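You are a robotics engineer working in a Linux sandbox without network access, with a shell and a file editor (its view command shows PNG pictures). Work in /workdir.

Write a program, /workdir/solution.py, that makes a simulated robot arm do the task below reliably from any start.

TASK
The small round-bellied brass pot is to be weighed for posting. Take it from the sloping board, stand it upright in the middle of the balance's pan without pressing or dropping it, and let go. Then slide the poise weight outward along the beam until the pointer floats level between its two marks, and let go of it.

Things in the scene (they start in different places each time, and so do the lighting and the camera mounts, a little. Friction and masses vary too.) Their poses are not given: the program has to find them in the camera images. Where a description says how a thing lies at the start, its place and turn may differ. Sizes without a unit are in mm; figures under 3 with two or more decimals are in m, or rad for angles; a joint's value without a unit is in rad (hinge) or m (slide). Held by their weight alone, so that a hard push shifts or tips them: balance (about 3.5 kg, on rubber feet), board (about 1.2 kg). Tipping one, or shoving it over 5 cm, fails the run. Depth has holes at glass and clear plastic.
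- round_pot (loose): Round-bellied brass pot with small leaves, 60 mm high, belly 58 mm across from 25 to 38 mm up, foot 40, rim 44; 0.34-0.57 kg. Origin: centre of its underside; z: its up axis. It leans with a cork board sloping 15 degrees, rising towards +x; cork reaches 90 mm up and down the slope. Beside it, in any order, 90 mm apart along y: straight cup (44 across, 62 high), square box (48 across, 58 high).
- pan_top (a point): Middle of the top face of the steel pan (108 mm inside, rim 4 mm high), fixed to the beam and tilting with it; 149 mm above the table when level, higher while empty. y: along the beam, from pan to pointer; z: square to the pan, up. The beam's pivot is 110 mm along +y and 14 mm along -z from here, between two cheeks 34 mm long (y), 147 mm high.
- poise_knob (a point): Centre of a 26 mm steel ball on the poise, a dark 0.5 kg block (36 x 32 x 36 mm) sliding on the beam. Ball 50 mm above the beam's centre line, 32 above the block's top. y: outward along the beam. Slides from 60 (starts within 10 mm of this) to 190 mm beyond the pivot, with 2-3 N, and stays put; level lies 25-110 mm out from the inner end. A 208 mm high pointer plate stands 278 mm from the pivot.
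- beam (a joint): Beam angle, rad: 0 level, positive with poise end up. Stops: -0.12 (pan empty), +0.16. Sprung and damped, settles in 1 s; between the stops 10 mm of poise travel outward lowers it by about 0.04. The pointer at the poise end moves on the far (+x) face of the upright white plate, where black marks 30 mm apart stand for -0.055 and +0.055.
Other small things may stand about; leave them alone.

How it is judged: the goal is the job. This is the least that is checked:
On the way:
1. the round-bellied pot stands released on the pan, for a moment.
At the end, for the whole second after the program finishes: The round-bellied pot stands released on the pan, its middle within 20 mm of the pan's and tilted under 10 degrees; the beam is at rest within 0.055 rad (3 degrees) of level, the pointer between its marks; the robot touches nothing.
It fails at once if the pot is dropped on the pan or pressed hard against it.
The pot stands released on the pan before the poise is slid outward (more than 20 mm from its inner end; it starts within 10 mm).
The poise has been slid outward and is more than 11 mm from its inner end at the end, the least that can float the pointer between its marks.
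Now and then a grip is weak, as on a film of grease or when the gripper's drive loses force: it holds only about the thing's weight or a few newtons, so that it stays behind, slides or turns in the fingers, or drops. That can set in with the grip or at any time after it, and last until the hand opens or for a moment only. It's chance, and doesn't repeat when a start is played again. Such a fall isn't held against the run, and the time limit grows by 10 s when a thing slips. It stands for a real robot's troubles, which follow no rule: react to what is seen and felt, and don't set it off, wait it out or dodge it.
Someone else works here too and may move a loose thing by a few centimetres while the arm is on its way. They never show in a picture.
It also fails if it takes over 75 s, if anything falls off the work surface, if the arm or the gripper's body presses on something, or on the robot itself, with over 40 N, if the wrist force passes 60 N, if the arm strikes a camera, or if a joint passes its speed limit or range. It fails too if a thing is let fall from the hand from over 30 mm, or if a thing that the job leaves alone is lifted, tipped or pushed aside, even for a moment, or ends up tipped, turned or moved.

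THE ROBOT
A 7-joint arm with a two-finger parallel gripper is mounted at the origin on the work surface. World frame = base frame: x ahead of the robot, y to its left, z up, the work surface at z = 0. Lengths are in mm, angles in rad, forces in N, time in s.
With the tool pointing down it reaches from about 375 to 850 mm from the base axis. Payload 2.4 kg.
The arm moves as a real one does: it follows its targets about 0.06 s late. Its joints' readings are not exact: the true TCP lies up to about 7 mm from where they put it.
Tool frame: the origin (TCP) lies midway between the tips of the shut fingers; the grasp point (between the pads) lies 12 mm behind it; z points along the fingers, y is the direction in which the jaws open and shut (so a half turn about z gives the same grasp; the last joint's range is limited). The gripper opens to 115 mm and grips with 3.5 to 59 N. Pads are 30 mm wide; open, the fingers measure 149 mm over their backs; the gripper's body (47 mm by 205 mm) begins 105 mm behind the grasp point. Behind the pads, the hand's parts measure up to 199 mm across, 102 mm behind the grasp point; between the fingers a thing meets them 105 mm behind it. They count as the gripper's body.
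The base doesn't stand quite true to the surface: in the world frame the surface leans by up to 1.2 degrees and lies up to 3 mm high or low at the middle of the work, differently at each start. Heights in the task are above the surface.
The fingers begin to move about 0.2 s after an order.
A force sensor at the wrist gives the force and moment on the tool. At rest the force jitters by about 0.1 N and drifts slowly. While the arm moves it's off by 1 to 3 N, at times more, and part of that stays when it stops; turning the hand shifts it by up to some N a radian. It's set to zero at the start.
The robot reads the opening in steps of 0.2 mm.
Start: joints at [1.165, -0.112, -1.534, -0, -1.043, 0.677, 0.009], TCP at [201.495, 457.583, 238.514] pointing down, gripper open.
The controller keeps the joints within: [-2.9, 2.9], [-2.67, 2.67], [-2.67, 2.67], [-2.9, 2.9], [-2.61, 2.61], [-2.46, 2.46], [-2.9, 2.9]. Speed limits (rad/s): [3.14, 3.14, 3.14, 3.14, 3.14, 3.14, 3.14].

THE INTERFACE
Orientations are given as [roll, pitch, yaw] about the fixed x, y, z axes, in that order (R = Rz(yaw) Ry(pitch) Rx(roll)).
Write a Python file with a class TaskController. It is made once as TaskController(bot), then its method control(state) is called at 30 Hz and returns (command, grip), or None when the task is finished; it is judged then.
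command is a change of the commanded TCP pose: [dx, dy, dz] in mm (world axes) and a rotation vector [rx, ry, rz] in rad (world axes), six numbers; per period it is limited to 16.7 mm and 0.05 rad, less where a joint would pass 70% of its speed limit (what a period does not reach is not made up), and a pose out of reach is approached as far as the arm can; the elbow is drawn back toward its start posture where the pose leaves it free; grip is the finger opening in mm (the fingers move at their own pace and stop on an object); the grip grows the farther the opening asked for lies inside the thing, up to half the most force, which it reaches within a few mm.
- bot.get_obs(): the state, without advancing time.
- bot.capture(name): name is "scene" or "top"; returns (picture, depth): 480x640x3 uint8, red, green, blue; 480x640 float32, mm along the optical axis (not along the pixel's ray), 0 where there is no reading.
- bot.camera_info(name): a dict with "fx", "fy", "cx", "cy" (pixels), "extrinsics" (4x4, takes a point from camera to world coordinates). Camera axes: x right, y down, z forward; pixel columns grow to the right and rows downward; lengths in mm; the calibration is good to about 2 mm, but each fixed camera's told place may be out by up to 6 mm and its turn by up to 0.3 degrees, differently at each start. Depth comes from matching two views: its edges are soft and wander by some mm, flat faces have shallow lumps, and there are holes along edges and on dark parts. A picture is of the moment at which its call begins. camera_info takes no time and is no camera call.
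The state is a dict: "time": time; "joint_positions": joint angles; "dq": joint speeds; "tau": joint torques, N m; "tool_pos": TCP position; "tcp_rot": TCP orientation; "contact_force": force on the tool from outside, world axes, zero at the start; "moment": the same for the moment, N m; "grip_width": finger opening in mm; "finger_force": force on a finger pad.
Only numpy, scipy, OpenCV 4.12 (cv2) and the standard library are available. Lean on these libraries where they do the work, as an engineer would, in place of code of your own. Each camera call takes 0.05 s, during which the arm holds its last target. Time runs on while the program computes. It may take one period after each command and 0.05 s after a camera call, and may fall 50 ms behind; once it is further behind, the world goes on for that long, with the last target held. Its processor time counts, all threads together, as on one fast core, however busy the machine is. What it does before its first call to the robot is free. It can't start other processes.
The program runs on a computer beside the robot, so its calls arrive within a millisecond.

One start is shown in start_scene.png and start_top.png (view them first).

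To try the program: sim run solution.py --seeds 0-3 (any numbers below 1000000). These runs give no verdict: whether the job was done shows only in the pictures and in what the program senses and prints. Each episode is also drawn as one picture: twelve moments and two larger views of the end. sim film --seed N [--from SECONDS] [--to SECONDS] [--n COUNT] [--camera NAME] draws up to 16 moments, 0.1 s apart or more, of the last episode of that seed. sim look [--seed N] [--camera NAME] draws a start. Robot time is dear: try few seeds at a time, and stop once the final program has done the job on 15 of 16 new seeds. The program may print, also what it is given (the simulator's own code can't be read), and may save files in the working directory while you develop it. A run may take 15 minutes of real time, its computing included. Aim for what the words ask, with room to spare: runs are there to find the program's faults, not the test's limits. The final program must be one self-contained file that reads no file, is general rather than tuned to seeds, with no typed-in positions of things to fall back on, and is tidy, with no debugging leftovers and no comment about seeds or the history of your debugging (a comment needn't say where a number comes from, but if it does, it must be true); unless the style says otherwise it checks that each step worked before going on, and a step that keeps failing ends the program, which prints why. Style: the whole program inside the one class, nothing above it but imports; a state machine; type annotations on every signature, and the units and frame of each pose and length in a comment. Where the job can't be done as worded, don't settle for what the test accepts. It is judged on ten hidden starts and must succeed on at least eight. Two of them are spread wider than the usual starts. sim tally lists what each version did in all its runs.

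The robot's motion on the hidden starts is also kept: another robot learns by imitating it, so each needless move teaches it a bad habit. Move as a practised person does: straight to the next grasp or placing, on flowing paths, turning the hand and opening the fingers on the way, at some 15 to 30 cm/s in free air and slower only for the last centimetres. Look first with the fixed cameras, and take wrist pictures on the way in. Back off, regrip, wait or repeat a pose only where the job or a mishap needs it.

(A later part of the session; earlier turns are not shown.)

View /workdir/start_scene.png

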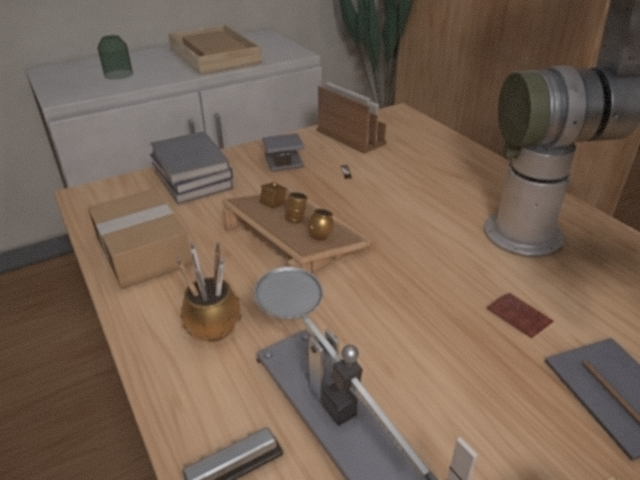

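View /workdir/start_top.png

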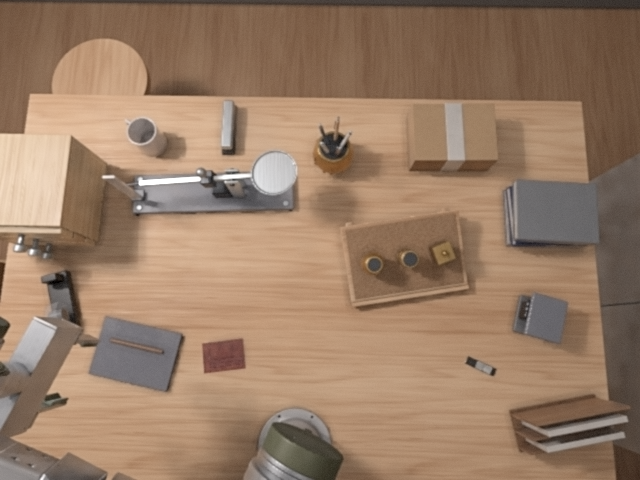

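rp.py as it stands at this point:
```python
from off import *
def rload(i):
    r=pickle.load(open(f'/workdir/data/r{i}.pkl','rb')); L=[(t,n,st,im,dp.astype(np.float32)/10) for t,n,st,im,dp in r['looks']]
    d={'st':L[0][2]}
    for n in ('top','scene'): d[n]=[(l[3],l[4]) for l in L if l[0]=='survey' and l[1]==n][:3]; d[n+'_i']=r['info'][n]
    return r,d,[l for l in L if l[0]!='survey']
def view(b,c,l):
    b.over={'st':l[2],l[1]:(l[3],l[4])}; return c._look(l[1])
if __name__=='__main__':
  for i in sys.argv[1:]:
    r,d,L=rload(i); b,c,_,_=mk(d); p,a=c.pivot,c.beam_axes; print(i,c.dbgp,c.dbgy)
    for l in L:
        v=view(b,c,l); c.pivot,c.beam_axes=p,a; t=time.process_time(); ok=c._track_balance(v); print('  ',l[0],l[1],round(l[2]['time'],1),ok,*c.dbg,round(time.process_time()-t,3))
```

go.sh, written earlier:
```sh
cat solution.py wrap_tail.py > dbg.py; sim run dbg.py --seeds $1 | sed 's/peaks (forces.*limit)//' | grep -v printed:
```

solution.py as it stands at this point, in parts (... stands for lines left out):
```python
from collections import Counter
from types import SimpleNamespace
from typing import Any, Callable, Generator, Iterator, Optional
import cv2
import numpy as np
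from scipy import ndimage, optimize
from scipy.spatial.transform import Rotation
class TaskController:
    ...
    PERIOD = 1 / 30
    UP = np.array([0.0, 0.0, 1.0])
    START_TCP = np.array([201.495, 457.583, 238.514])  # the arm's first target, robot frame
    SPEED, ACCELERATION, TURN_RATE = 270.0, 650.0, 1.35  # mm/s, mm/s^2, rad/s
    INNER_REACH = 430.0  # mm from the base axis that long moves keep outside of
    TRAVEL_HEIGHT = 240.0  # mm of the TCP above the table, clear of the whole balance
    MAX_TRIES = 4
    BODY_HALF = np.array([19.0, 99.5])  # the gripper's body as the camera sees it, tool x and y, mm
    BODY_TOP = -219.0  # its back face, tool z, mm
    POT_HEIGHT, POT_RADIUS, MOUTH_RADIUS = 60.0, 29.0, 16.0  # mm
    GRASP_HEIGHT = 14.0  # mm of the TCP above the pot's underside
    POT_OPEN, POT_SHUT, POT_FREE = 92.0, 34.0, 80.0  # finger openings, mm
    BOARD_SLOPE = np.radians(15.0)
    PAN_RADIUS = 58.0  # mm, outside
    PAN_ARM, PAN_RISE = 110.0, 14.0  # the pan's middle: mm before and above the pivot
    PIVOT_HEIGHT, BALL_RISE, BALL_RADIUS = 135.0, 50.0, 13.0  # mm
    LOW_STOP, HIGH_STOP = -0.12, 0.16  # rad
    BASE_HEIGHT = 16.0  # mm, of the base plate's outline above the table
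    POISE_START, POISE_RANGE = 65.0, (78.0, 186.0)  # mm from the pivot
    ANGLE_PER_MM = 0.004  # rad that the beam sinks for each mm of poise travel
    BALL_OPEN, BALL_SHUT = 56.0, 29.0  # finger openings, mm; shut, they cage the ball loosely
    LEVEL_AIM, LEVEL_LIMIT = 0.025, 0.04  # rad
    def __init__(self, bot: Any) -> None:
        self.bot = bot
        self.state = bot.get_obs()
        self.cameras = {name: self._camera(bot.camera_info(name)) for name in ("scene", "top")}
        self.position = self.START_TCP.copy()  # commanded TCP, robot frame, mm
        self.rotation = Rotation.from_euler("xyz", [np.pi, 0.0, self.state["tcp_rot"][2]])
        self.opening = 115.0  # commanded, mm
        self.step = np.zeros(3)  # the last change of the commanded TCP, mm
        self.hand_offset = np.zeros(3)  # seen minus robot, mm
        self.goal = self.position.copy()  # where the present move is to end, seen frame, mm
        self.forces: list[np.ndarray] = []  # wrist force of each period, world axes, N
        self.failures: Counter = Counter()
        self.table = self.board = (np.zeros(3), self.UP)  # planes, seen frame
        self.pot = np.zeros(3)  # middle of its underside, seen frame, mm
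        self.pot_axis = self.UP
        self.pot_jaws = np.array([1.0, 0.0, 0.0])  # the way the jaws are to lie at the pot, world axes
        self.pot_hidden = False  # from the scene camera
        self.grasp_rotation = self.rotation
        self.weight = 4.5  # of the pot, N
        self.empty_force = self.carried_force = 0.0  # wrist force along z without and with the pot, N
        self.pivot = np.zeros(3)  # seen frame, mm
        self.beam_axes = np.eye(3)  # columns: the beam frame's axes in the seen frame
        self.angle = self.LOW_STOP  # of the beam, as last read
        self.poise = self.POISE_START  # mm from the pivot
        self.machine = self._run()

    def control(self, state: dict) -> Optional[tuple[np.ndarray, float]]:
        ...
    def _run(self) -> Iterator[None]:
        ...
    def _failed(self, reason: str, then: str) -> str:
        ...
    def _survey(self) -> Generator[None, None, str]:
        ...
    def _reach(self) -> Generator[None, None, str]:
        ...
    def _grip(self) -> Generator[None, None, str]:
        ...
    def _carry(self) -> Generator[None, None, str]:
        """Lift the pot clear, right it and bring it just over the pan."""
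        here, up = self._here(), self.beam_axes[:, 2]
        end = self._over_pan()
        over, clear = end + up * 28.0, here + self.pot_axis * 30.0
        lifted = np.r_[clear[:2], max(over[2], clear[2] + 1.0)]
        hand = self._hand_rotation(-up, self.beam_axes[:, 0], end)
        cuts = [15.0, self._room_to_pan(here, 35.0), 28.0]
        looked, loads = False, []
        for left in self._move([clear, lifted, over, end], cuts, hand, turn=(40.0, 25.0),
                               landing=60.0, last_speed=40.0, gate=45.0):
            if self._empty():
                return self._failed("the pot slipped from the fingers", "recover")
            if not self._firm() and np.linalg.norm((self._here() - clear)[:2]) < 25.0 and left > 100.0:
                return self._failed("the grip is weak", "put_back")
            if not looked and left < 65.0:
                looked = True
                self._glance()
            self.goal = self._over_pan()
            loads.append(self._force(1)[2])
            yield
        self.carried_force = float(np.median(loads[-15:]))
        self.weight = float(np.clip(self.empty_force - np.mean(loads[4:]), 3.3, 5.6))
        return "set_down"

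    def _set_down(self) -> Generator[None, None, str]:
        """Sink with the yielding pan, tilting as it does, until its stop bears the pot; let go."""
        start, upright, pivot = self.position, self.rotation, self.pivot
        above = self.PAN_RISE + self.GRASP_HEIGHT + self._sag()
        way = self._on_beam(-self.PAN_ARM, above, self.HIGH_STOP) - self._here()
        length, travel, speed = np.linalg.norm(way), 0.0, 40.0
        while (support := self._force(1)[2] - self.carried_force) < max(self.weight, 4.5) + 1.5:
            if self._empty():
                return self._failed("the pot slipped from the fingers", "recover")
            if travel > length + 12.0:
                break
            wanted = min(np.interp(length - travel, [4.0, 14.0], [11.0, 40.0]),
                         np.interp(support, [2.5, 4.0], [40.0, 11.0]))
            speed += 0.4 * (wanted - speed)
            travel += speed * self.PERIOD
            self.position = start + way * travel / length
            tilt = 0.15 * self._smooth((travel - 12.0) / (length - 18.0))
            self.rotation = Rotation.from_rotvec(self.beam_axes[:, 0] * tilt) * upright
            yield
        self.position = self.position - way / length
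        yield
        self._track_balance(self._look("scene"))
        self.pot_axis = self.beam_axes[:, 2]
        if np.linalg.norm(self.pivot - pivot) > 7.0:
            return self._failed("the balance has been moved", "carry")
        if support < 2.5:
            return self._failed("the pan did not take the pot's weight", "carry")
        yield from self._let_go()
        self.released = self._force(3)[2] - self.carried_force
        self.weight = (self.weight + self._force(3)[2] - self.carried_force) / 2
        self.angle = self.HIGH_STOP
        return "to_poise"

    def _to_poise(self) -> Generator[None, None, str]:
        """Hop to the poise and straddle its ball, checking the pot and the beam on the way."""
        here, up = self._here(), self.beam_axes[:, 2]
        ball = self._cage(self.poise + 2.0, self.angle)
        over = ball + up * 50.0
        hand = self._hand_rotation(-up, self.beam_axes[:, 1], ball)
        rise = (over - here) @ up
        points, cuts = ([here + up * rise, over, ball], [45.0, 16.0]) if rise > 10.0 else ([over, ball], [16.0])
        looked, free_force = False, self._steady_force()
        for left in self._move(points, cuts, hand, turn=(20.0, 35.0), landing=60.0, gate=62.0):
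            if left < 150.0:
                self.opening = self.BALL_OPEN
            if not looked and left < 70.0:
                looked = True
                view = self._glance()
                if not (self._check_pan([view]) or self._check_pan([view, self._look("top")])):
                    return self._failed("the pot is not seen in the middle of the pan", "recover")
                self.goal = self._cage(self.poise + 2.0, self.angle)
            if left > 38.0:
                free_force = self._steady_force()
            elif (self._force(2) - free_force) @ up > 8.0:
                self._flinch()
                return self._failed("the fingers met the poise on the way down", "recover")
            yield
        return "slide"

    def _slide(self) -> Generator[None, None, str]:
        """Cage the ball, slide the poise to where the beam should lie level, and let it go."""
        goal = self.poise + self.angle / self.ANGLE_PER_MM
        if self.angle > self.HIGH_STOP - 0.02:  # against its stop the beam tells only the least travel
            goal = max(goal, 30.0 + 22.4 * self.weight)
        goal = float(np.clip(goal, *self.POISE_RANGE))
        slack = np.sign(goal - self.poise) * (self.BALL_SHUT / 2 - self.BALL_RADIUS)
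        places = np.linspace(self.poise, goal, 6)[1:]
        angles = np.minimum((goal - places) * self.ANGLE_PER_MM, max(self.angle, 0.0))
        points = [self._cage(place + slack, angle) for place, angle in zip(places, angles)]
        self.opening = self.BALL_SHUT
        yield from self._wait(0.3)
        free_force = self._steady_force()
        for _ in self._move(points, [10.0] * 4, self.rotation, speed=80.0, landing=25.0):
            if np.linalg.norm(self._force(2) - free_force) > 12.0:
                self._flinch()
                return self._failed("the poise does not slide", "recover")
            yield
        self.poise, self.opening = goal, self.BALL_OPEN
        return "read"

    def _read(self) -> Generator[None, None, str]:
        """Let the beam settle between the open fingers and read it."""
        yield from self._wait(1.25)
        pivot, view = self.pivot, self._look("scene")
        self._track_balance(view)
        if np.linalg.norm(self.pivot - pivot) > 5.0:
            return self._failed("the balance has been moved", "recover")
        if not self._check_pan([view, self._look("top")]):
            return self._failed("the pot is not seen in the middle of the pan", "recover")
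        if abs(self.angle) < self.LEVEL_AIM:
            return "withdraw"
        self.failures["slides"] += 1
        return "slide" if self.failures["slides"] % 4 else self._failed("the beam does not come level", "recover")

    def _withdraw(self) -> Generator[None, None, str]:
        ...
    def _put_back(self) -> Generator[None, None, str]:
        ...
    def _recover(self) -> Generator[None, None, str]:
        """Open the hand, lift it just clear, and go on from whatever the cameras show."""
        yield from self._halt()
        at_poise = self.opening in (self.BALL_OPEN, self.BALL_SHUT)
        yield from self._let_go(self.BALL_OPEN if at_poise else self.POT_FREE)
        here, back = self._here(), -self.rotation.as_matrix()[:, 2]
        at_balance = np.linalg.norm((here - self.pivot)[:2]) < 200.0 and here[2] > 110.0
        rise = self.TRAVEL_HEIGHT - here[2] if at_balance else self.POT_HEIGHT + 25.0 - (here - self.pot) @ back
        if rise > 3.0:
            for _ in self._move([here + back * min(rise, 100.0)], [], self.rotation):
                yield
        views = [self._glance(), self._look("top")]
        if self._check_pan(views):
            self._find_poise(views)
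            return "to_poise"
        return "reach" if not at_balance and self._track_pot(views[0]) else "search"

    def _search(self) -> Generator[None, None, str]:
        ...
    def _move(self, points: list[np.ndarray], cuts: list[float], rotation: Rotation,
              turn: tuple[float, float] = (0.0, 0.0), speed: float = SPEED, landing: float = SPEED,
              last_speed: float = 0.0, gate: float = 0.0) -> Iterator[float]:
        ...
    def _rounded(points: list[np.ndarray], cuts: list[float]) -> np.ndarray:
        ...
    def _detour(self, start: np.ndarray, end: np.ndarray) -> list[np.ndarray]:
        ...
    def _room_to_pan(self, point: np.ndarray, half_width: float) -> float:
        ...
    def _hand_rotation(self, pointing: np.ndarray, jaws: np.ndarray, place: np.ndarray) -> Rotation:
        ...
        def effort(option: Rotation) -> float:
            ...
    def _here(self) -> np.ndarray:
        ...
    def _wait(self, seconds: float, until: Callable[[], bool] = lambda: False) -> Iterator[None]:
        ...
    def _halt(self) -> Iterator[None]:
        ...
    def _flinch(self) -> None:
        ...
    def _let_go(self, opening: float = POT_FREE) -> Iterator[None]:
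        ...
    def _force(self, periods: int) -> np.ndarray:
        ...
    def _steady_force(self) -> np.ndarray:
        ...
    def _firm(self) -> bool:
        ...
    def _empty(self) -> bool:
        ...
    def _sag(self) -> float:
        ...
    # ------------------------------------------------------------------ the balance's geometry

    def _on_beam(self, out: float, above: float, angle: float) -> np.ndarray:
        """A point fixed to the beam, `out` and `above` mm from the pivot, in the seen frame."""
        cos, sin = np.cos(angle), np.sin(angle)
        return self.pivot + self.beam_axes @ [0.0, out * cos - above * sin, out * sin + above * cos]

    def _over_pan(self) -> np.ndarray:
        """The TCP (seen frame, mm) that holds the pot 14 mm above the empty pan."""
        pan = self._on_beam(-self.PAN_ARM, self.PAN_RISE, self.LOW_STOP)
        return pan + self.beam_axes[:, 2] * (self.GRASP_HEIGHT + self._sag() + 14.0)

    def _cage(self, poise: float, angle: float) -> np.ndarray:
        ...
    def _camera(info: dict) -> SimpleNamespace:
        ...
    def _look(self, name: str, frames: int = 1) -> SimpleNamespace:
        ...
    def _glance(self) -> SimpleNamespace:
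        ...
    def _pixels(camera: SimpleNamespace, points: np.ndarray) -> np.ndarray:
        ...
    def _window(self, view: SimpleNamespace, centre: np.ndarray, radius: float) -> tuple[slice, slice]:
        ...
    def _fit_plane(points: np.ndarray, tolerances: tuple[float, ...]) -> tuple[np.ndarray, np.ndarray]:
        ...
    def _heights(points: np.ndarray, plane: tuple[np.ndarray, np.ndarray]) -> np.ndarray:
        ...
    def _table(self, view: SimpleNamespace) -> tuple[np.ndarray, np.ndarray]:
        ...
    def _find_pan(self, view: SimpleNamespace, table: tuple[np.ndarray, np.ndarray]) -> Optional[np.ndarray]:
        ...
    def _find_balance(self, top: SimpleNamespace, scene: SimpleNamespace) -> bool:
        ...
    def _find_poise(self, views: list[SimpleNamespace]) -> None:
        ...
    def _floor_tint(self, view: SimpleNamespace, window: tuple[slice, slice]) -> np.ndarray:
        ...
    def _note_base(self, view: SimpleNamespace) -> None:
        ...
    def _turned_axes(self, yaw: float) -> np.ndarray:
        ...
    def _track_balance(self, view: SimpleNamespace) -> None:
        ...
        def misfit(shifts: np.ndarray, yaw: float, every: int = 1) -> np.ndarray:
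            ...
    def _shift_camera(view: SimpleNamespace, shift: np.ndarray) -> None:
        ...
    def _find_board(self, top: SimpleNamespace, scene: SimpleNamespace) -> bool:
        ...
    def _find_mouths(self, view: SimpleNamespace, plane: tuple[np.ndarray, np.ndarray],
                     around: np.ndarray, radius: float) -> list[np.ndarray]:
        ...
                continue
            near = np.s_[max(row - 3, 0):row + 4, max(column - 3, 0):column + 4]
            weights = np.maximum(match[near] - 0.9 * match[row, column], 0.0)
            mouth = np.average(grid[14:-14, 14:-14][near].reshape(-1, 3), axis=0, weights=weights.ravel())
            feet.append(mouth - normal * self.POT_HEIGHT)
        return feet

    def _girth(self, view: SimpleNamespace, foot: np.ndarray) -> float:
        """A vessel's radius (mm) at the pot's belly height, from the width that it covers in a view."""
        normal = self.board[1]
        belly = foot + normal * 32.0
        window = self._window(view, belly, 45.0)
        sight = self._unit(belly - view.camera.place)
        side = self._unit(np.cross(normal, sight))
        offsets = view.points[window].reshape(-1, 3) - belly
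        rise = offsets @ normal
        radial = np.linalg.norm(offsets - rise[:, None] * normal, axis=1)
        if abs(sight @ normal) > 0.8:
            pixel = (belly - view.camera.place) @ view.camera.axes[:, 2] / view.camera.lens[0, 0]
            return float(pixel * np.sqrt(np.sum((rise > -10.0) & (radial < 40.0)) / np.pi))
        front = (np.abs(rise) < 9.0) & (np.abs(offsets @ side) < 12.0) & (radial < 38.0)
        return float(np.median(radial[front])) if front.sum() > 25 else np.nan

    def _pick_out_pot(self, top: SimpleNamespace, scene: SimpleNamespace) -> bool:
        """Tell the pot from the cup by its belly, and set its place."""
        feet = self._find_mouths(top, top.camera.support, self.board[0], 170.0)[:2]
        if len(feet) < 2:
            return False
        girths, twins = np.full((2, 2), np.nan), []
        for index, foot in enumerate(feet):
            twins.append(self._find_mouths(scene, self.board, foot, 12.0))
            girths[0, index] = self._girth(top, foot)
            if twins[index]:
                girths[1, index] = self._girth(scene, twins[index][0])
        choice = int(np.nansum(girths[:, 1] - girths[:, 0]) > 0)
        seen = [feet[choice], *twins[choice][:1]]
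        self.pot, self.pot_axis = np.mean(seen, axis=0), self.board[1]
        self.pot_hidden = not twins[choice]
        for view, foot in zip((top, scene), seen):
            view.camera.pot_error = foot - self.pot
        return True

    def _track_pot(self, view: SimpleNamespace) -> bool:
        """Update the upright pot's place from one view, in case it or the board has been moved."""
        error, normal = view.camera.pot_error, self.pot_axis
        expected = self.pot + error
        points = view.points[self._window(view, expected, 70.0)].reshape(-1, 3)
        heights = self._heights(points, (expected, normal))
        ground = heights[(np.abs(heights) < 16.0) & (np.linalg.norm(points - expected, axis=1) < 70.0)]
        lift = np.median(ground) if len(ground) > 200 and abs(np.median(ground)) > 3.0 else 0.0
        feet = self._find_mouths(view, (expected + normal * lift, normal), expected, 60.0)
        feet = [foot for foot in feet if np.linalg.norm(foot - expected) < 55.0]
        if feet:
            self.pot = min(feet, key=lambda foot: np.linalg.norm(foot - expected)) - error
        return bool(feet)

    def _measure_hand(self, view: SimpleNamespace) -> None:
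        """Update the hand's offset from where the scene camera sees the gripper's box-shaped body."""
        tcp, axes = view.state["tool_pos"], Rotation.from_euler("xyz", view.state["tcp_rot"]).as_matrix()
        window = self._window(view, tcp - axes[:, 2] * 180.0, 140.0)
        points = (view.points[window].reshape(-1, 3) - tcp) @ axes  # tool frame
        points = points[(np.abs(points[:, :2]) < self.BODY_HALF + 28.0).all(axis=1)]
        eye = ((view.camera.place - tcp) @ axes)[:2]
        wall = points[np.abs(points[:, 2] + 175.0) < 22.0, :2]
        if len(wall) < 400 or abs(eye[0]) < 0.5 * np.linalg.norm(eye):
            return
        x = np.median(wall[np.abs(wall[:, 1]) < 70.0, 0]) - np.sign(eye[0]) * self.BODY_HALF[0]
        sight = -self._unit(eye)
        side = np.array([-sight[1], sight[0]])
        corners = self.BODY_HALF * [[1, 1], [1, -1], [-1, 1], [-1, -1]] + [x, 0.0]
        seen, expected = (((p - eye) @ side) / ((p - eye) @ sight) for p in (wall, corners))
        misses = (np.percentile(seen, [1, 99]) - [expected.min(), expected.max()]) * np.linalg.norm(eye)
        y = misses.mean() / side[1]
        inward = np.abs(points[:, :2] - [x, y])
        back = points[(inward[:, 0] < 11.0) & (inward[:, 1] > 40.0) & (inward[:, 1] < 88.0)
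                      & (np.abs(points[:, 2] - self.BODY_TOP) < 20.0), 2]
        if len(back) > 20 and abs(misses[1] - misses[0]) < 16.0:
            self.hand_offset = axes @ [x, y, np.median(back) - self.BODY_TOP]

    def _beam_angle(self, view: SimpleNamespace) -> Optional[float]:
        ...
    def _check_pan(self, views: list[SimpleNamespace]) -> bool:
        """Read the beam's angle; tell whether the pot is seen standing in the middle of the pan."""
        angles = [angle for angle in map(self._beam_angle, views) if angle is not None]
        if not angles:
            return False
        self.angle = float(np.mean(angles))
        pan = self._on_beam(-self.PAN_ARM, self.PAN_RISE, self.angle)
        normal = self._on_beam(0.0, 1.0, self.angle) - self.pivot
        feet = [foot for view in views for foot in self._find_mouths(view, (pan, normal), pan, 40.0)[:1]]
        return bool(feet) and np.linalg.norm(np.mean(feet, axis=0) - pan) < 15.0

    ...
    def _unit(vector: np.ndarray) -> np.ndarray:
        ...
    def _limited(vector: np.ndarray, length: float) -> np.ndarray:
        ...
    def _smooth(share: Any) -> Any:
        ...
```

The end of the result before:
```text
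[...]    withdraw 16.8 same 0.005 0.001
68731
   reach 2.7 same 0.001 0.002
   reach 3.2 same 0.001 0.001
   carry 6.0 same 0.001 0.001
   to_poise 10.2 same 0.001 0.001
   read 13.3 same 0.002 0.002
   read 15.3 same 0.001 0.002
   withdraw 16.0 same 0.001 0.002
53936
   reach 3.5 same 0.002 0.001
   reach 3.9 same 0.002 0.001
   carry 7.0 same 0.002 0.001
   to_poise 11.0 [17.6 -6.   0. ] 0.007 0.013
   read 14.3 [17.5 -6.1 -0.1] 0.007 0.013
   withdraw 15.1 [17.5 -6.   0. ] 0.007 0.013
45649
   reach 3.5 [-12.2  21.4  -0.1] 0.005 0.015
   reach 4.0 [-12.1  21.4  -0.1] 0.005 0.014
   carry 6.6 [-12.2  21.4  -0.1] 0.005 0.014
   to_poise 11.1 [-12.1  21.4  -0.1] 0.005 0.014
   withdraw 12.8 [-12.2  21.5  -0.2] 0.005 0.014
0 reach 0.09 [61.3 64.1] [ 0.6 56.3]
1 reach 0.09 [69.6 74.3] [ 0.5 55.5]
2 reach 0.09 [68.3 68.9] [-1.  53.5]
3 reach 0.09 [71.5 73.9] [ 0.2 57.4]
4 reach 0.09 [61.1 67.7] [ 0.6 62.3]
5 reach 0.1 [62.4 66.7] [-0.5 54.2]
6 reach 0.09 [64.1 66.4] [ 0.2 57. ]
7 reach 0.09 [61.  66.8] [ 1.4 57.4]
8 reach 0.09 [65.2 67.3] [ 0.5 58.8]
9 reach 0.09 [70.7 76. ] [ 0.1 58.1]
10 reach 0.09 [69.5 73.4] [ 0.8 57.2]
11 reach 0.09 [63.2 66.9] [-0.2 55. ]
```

```bash
cd /workdir; bash go.sh 2-9 | grep -v drawn
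```

```text
seed 2: ran (23.05 s, 0.05 s of it while the program computed)
  : {'wrist_N': 7.9, 'joint_speed': 0.32}; upsets: ['balance was moved 19 mm at 9.4 s']
      track 3.5 True [0.3 0.5 0.1] hand [ 4.2  9.4 -7.7]
      track 4.1 True [ 0.2 -0.1  0. ] hand [ 5.9 10.5 -8.9]
      track 5.2 True [-0.5 -0.9 -0.2] hand [ 5.   7.5 -8.1]
    9.9 s: the balance has been moved
      pan to_poise True s=67 ang [0.173] [0.5 4.1 0.7] hand [ 2.5 10.1 -7.3]
      slide from 67 W 4.70 (rel 5.11)
      pan read True s=135 ang [0.074, 0.056] [0.8 3.8 0.2] [1.2 2.  0.1] hand [ 2.5 10.1 -7.3]
      slide from 135 W 4.70 (rel 5.11)
      pan read True s=152 ang [-0.015, -0.026] [ 0.9  3.8 -0.1] [ 1.3  1.5 -0. ] hand [ 2.5 10.1 -7.3]
      pan withdraw True s=152 ang [-0.011, -0.025] [ 0.4  3.3 -0.1] [ 1.2  1.5 -0. ] hand [ 4.1 11.7 -5.3]
    Done: the beam lies at -0.018 rad
      id 53936  survey@0.0 reach@0.0 grip@5.1 carry@5.7 set_down@8.4 carry@9.9 set_down@11.1 to_poise@13.2 slide@15.5 read@17.3 slide@18.6 read@19.6 withdraw@20.9
seed 3: ran (19.58 s, 0.05 s of it while the program computed)
  : {'wrist_N': 7.65, 'joint_speed': 0.33}; upsets: ['balance was moved 25 mm at 2.4 s']
      track 3.5 True [0.1 0.1 0. ] hand [9.1 9.6 1.4]
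      track 4.1 True [0.3 0.  0.1] hand [ 7.2  5.4 -2.3]
      track 5.2 True [ 0.1 -0.7 -0. ] hand [8.7 5.9 0.7]
      pan to_poise True s=72 ang [0.148] [3.2 3.9 0.6] hand [ 5.2  7.1 -0.5]
      slide from 72 W 4.62 (rel 4.23)
      pan read True s=133 ang [0.036, 0.034] [3.1 2.9 0.1] [-3.1 -2.  -0.1] hand [ 5.2  7.1 -0.5]
      slide from 133 W 4.62 (rel 4.23)
      pan read True s=142 ang [-0.006, -0.013] [ 2.8  2.9 -0. ] [-3.1 -2.   0. ] hand [ 5.2  7.1 -0.5]
      pan withdraw True s=142 ang [-0.004, -0.01] [ 2.8  2.6 -0. ] [-2.6 -2.   0. ] hand [ 6.6 10.  -1.9]
    Done: the beam lies at -0.007 rad
      id 45649  survey@0.0 reach@0.0 grip@5.2 carry@5.7 set_down@8.1 to_poise@10.0 slide@12.4 read@14.1 slide@15.3 read@16.2 withdraw@17.4
seed 4: ran (17.57 s)
  : {'wrist_N': 7.09, 'joint_speed': 0.32}
      track 3.3 True [-0.1  0.  -0. ] hand [8.1 5.2 3.4]
      track 4.0 True [ 0.   0.1 -0. ] hand [7.1 4.1 0.6]
      track 5.0 True [-0.2 -0.4 -0. ] hand [6.4 4.4 0.8]
      pan to_poise True s=72 ang [0.185] [-1.4  4.5  0.8] hand [3.9 5.7 2.4]
      slide from 72 W 4.42 (rel 4.39)
      pan read True s=129 ang [0.005, -0.001] [-0.7  5.4  0. ] [-0.6  0.1  0. ] hand [3.9 5.7 2.4]
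      pan withdraw True s=129 ang [0.005, 0.002] [-0.8  5.2  0. ] [-0.8  0.   0. ] hand [ 5.1 10.6  2.2]
    Done: the beam lies at +0.003 rad
      id 63558  survey@0.0 reach@0.0 grip@5.0 carry@5.5 set_down@8.2 to_poise@10.2 slide@12.5 read@14.2 withdraw@15.4
seed 5: ran (19.77 s)
  : {'wrist_N': 7.18, 'joint_speed': 0.34}
      track 3.4 True [-0.   0.3  0. ] hand [12.8  4.8  1.8]
      track 4.0 True [ 0.3 -0.6  0. ] hand [8.1 0.2 1.1]
      track 5.1 True [-0.2 -0.1 -0.1] hand [13.8  2.1  0.8]
      pan to_poise True s=64 ang [0.174] [-2.9  1.   0.2] hand [8.9 4.2 0.8]
      slide from 64 W 3.41 (rel 3.02)
      pan read True s=108 ang [0.034, 0.023] [-2.5  1.8  0.1] [-1.9 -2.7 -0.1] hand [8.9 4.2 0.8]
      slide from 108 W 3.41 (rel 3.02)
      pan read True s=115 ang [-0.001, -0.003] [-2.3  1.5 -0. ] [-1.8 -2.6  0. ] hand [8.9 4.2 0.8]
      pan withdraw True s=115 ang [-0.004, -0.007] [-2.2  1.8 -0. ] [-2.  -2.8  0. ] hand [8.9 4.2 0.8]
    Done: the beam lies at -0.006 rad
      id 57540  survey@0.0 reach@0.0 grip@5.0 carry@5.6 set_down@8.3 to_poise@10.5 slide@12.8 read@14.3 slide@15.6 read@16.4 withdraw@17.6
seed 6: ran (20.57 s)
  : {'wrist_N': 8.76, 'joint_speed': 0.31}
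      track 3.4 True [-0.8 -1.4 -0.3] hand [11.3  4.6  1.4]
      track 4.0 True [ 0.2 -0.1  0. ] hand [15.7  5.5  2.4]
      track 5.1 True [ 1.7 -0.1  0.4] hand [13.2  3.8  0.6]
      pan to_poise True s=64 ang [0.173] [0.3 2.9 0.5] hand [ 9.2  7.8 -0.3]
      slide from 64 W 5.00 (rel 5.02)
      pan read True s=142 ang [0.052, 0.042] [0.3 2.9 0.1] [0.1 1.5 0.1] hand [ 9.2  7.8 -0.3]
      slide from 142 W 5.00 (rel 5.02)
      pan read True s=154 ang [-0.004, -0.024] [ 0.2  2.6 -0. ] [ 0.5  1.6 -0. ] hand [ 9.2  7.8 -0.3]
      pan withdraw True s=154 ang [-0.006, -0.017] [-0.1  2.5 -0. ] [ 0.4  1.8 -0. ] hand [ 8.3  7.6 -0.7]
    Done: the beam lies at -0.012 rad
      id 2750  survey@0.0 reach@0.0 grip@5.0 carry@5.6 set_down@8.6 to_poise@10.7 slide@13.0 read@14.9 slide@16.2 read@17.2 withdraw@18.4
seed 7: ran (19.57 s)
  : {'wrist_N': 7.18, 'joint_speed': 0.32}
      track 3.1 True [ 0.2 -0.1  0.1] hand [ 1.2  6.8 -1.2]
      track 3.7 True [-0.   0.1 -0. ] hand [ 1.   5.6 -2.3]
      track 4.7 True [-0.1 -0.1 -0. ] hand [ 1.3  4.3 -0.8]
      pan to_poise True s=65 ang [0.162] [2.6 4.9 0.8] hand [-1.   7.2 -0.8]
      slide from 65 W 4.87 (rel 4.57)
      pan read True s=139 ang [0.043, 0.047] [1.4 3.1 0.1] [-1.4 -0.5 -0. ] hand [-1.   7.2 -0.8]
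      slide from 139 W 4.87 (rel 4.57)
      pan read True s=150 ang [-0.018, -0.011] [ 1.3  2.7 -0. ] [-1.7 -0.9  0. ] hand [-1.   7.2 -0.8]
      pan withdraw True s=150 ang [-0.015, -0.009] [ 1.   2.5 -0. ] [-1.5 -0.6  0. ] hand [ 1.8  8.5 -0.2]
    Done: the beam lies at -0.012 rad
      id 31851  survey@0.0 reach@0.0 grip@4.7 carry@5.2 set_down@7.7 to_poise@9.8 slide@12.1 read@14.0 slide@15.2 read@16.2 withdraw@17.4
seed 8: ran (17.37 s)
  : {'wrist_N': 7.22, 'joint_speed': 0.31}
      track 3.3 True [0.1 0.4 0. ] hand [13.8 10.  -0. ]
      track 4.0 True [ 0.4 -0.   0.1] hand [10.2  6.3  0.7]
      track 5.0 True [ 0.8 -0.1  0.2] hand [12.2  5.5  1.5]
      pan to_poise True s=67 ang [0.154] [-0.4  3.   0.5] hand [ 9.9  6.5 -2.1]
      slide from 67 W 3.53 (rel 3.72)
      pan read True s=109 ang [-0.004, -0.017] [-0.8  2.9 -0. ] [-3.  -1.1  0. ] hand [ 9.9  6.5 -2.1]
      pan withdraw True s=109 ang [-0.011, -0.019] [-0.6  2.7 -0. ] [-3.7 -1.8  0. ] hand [ 9.1  6.2 -2.1]
    Done: the beam lies at -0.015 rad
      id 88107  survey@0.0 reach@0.0 grip@5.0 carry@5.5 set_down@8.3 to_poise@10.2 slide@12.5 read@14.0 withdraw@15.2
seed 9: ran (19.87 s)
  : {'wrist_N': 6.87, 'joint_speed': 0.33}; upsets: ['balance was moved 22 mm at 8.8 s']
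      track 3.2 True [-0.  -0.5  0. ] hand [-2.7 -0.6 -7.6]
      track 3.9 True [ 0. -0.  0.] hand [ 1.9 -1.3 -6.5]
      track 4.9 True [ 0.1  0.5 -0. ] hand [-1.3 -2.8 -7.3]
    9.4 s: the balance has been moved
      pan to_poise True s=74 ang [0.153] [-0.9  1.2  0.2] hand [-1.9  2.2 -6.3]
      slide from 74 W 3.28 (rel 3.27)
      pan read True s=112 ang [0.016, 0.01] [-0.9 -0.1 -0. ] [-3.  -3.1 -0. ] hand [-1.9  2.2 -6.3]
      pan withdraw True s=112 ang [0.016, 0.014] [-0.9 -0.2 -0. ] [-3.  -2.9 -0. ] hand [-2.4  5.7 -6.1]
    Done: the beam lies at +0.015 rad
      id 75077  survey@0.0 reach@0.0 grip@4.9 carry@5.4 set_down@7.8 carry@9.4 set_down@10.6 to_poise@12.7 slide@15.1 read@16.5 withdraw@17.7
8 run
```

```bash
cd /workdir; cat > ed.py <<'E'
s=open('solution.py').read()
def between(a,b,new):
    global s
    i=s.index(a); j=s.index(b,i); s=s[:i]+new+s[j:]
def rep(a,b):
    global s
    assert a in s,a; s=s.replace(a,b)
def save(): open('solution.py','w').write(s)
E
python3 - <<'E'
import ed
from ed import *
ed.s=''.join(l for l in ed.s.splitlines(True) if 'self.dbg' not in l and 'self.released' not in l)
rep("30.0 + 22.4 * self.weight","35.0 + 22.4 * self.weight")
rep("self.HIGH_STOP - 0.02:","self.HIGH_STOP - 0.03:")
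rep('''        over, clear = end + up * 28.0, here + self.pot_axis * 30.0
''','''        on_pan = np.linalg.norm((end - here)[:2]) < 50.0
        over, clear = end + up * (5.0 if on_pan else 28.0), here + self.pot_axis * 30.0
''')
rep('''        self.failures["slides"] += 1
        return "slide" if self.failures["slides"] % 4 else self._failed("the beam does not come level", "recover")
''','''        return "slide" if self.slides < 4 else self._failed("the beam does not come level", "recover")
''')
rep('''        self.poise, self.opening = goal, self.BALL_OPEN
''','''        self.poise, self.opening, self.slides = goal, self.BALL_OPEN, self.slides + 1
''')
rep('''            yield
        return "slide"
''','''            yield
        self.slides = 0
        return "slide"
''')
rep('''        self.machine = self._run()''','''        self.slides = 0  # since the hand last came down to the poise
        self.base = (np.zeros((0, 3)), np.zeros(0))  # spots along the base's outline (beam frame, mm), their tints
        self.machine = self._run()''')
rep('''        self.pot_hidden = False''','''        self.cup = np.zeros(3)  # middle of its underside, seen frame, mm
        self.pot_hidden = False''')
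rep('''        self.pot_hidden = not twins[choice]''','''        self.cup, self.pot_hidden = feet[1 - choice], not twins[choice]''')
rep('''            return "to_poise"
        return "end"
''','''            return "to_poise"
        if self._find_stray_pot(top, scene):
            return "reach"
        return self._failed("the pot is not seen standing anywhere in reach", "search")
''')
rep('''    def _girth(self, view: SimpleNamespace, foot: np.ndarray) -> float:''','''    def _girth(self, view: SimpleNamespace, foot: np.ndarray, normal: np.ndarray) -> float:''')
rep('''        normal = self.board[1]
        belly''','''        belly''')
rep("self._girth(top, foot)","self._girth(top, foot, self.board[1])")
rep("twins[index][0])","twins[index][0], self.board[1])")
rep('''    def _track_pot(''','''    def _find_stray_pot(self, top: SimpleNamespace, scene: SimpleNamespace) -> bool:
        """Set the place of a pot that has come to stand anywhere on the pan, the board or the table."""
        pan = self._pan_plane()
        found = []
        for plane, around, radius in ((pan, pan[0], 50.0), (top.camera.support, self.board[0], 170.0),
                                      (self.table, (self.board[0] + self.pivot) / 2, 380.0)):
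            for foot in self._find_mouths(top, plane, around, radius):
                girth = self._girth(top, foot, plane[1])
                if np.linalg.norm(foot - self.cup) > 30.0 and abs(girth - self.POT_RADIUS) < 3.5:
                    found.append((abs(girth - self.POT_RADIUS), foot, plane[1]))
        if not found:
            return False
        _, self.pot, self.pot_axis = min(found, key=lambda candidate: candidate[0])
        twins = self._find_mouths(scene, (self.pot, self.pot_axis), self.pot, 12.0)
        top.camera.pot_error, scene.camera.pot_error = np.zeros(3), twins[0] - self.pot if twins else np.zeros(3)
        self.pot_hidden, self.pot_jaws = not twins, self._free_jaws(top)
        return 380.0 < np.linalg.norm(self.pot[:2]) < 800.0

    def _free_jaws(self, top: SimpleNamespace) -> np.ndarray:
        """The jaw direction (world axes) that keeps the open hand clearest of the pot's neighbours."""
        points = top.points[self._window(top, self.pot, 170.0)].reshape(-1, 3) - self.pot
        height = points @ self.pot_axis
        first = self._unit(np.cross(self.beam_axes[:, 1], self.pot_axis))
        turns = np.radians([0, 20, -20, 40, -40, 60, -60, 90])
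        options = Rotation.from_rotvec(np.outer(turns, self.pot_axis)).apply(first)

        def crowding(jaws: np.ndarray) -> int:
            along, across = np.abs(points @ jaws), np.abs(points @ np.cross(jaws, self.pot_axis))
            at_fingers = (height > 11.0) & (along > 40.0) & (along < 70.0) & (across < 22.0)
            at_body = (height > 115.0) & (along < 112.0) & (across < 34.0)
            return np.sum(at_fingers | at_body) // 6

        return min(options, key=crowding)

    def _track_pot(''')
rep('''        pan = self._on_beam(-self.PAN_ARM, self.PAN_RISE, self.angle)
        normal = self._on_beam(0.0, 1.0, self.angle) - self.pivot
        feet = [foot for view in views for foot in self._find_mouths(view, (pan, normal), pan, 40.0)[:1]]
        return bool(feet) and np.linalg.norm(np.mean(feet, axis=0) - pan) < 15.0
''','''        pan = self._pan_plane()
        feet = [foot for view in views for foot in self._find_mouths(view, pan, pan[0], 40.0)[:1]]
        return bool(feet) and np.linalg.norm(np.mean(feet, axis=0) - pan[0]) < 15.0
''')
rep('''    def _over_pan(self''','''    def _pan_plane(self) -> tuple[np.ndarray, np.ndarray]:
        """The pan's top face through its middle (seen frame, mm), at the beam's last read angle."""
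        return self._on_beam(-self.PAN_ARM, self.PAN_RISE, self.angle), self._on_beam(0.0, 1.0, self.angle) - self.pivot

    def _over_pan(self''')
rep('''            self.hand_offset = axes @ [x, y, np.median(back) - self.BODY_TOP]
''','''            offset = axes @ [x, y, np.median(back) - self.BODY_TOP]
            self.hand_offset = self.hand_offset + (0.6 if self.hand_offset.any() else 1.0) * (offset - self.hand_offset)
''')
save()
E
cat > ver.py <<'E'
# independent check: rectify the first and last scene pictures onto the beam's vertical plane, and find the dark pointer rod
from rp import *
rows=[]
for i in sys.argv[1:]:
    r,d,L=rload(i); b,c,_,_=mk(d); v0=c._look('scene'); p0,a0=c.pivot,c.beam_axes
    l=[l for l in L if l[1]=='scene'][-1]; v1=view(b,c,l); c._track_balance(v1); o=[]; res=[]
    for v,p,a in ((v0,p0,a0),(v1,c.pivot,c.beam_axes)):
        zz,yy=np.mgrid[100:-70:-1,-180:310]; g=p+yy[...,None]*a[:,1]+zz[...,None]*a[:,2]
        im=cv2.remap(v.picture,c._pixels(v.camera,g).astype(np.float32),None,cv2.INTER_CUBIC).clip(0,255).astype(np.uint8)[...,::-1].copy(); o.append(im)
        angs=np.arange(-.22,.2,.002); rr=np.arange(232,252.)
        def line(off): 
            q=p+(np.cos(angs)[:,None]*rr)[...,None]*a[:,1]+(np.sin(angs)[:,None]*rr+off)[...,None]*a[:,2]
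            return cv2.remap(v.picture,c._pixels(v.camera,q).astype(np.float32),None,cv2.INTER_LINEAR)[...,0].mean(1)+1
        res.append(angs[np.argmin(line(0)/np.minimum(line(8),line(-8)))])
    est=res[1]-res[0]-.12; print(i,'rod start %.3f end %.3f -> angle %+.3f'%(res[0],res[1],est))
    for im,a in zip(o,res): cv2.circle(im,(int(180+242*np.cos(a)),int(100-242*np.sin(a))),9,(0,255,0))
    cv2.putText(o[1],f'{i} {est:+.3f}',(5,160),0,.5,(255,255,255)); rows.append(np.hstack(o))
if len(rows)%2: rows.append(rows[0]*0)
cv2.imwrite('a.png',np.hstack([np.vstack(rows[::2]),np.vstack(rows[1::2])]))
E
python3 ver.py 65058 68731 53936 45649 63558 57540 2750 31851 88107 75077
```

View /workdir/a.png

```text
65058 rod start -0.134 end -0.012 -> angle +0.002
68731 rod start -0.098 end -0.042 -> angle -0.064
53936 rod start -0.136 end -0.038 -> angle -0.022
45649 rod start -0.154 end -0.020 -> angle +0.014
63558 rod start -0.152 end -0.018 -> angle +0.014
57540 rod start -0.156 end -0.018 -> angle +0.018
2750 rod start -0.130 end -0.028 -> angle -0.018
31851 rod start -0.112 end -0.004 -> angle -0.012
88107 rod start -0.124 end -0.012 -> angle -0.008
75077 rod start -0.036 end 0.018 -> angle -0.066
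```

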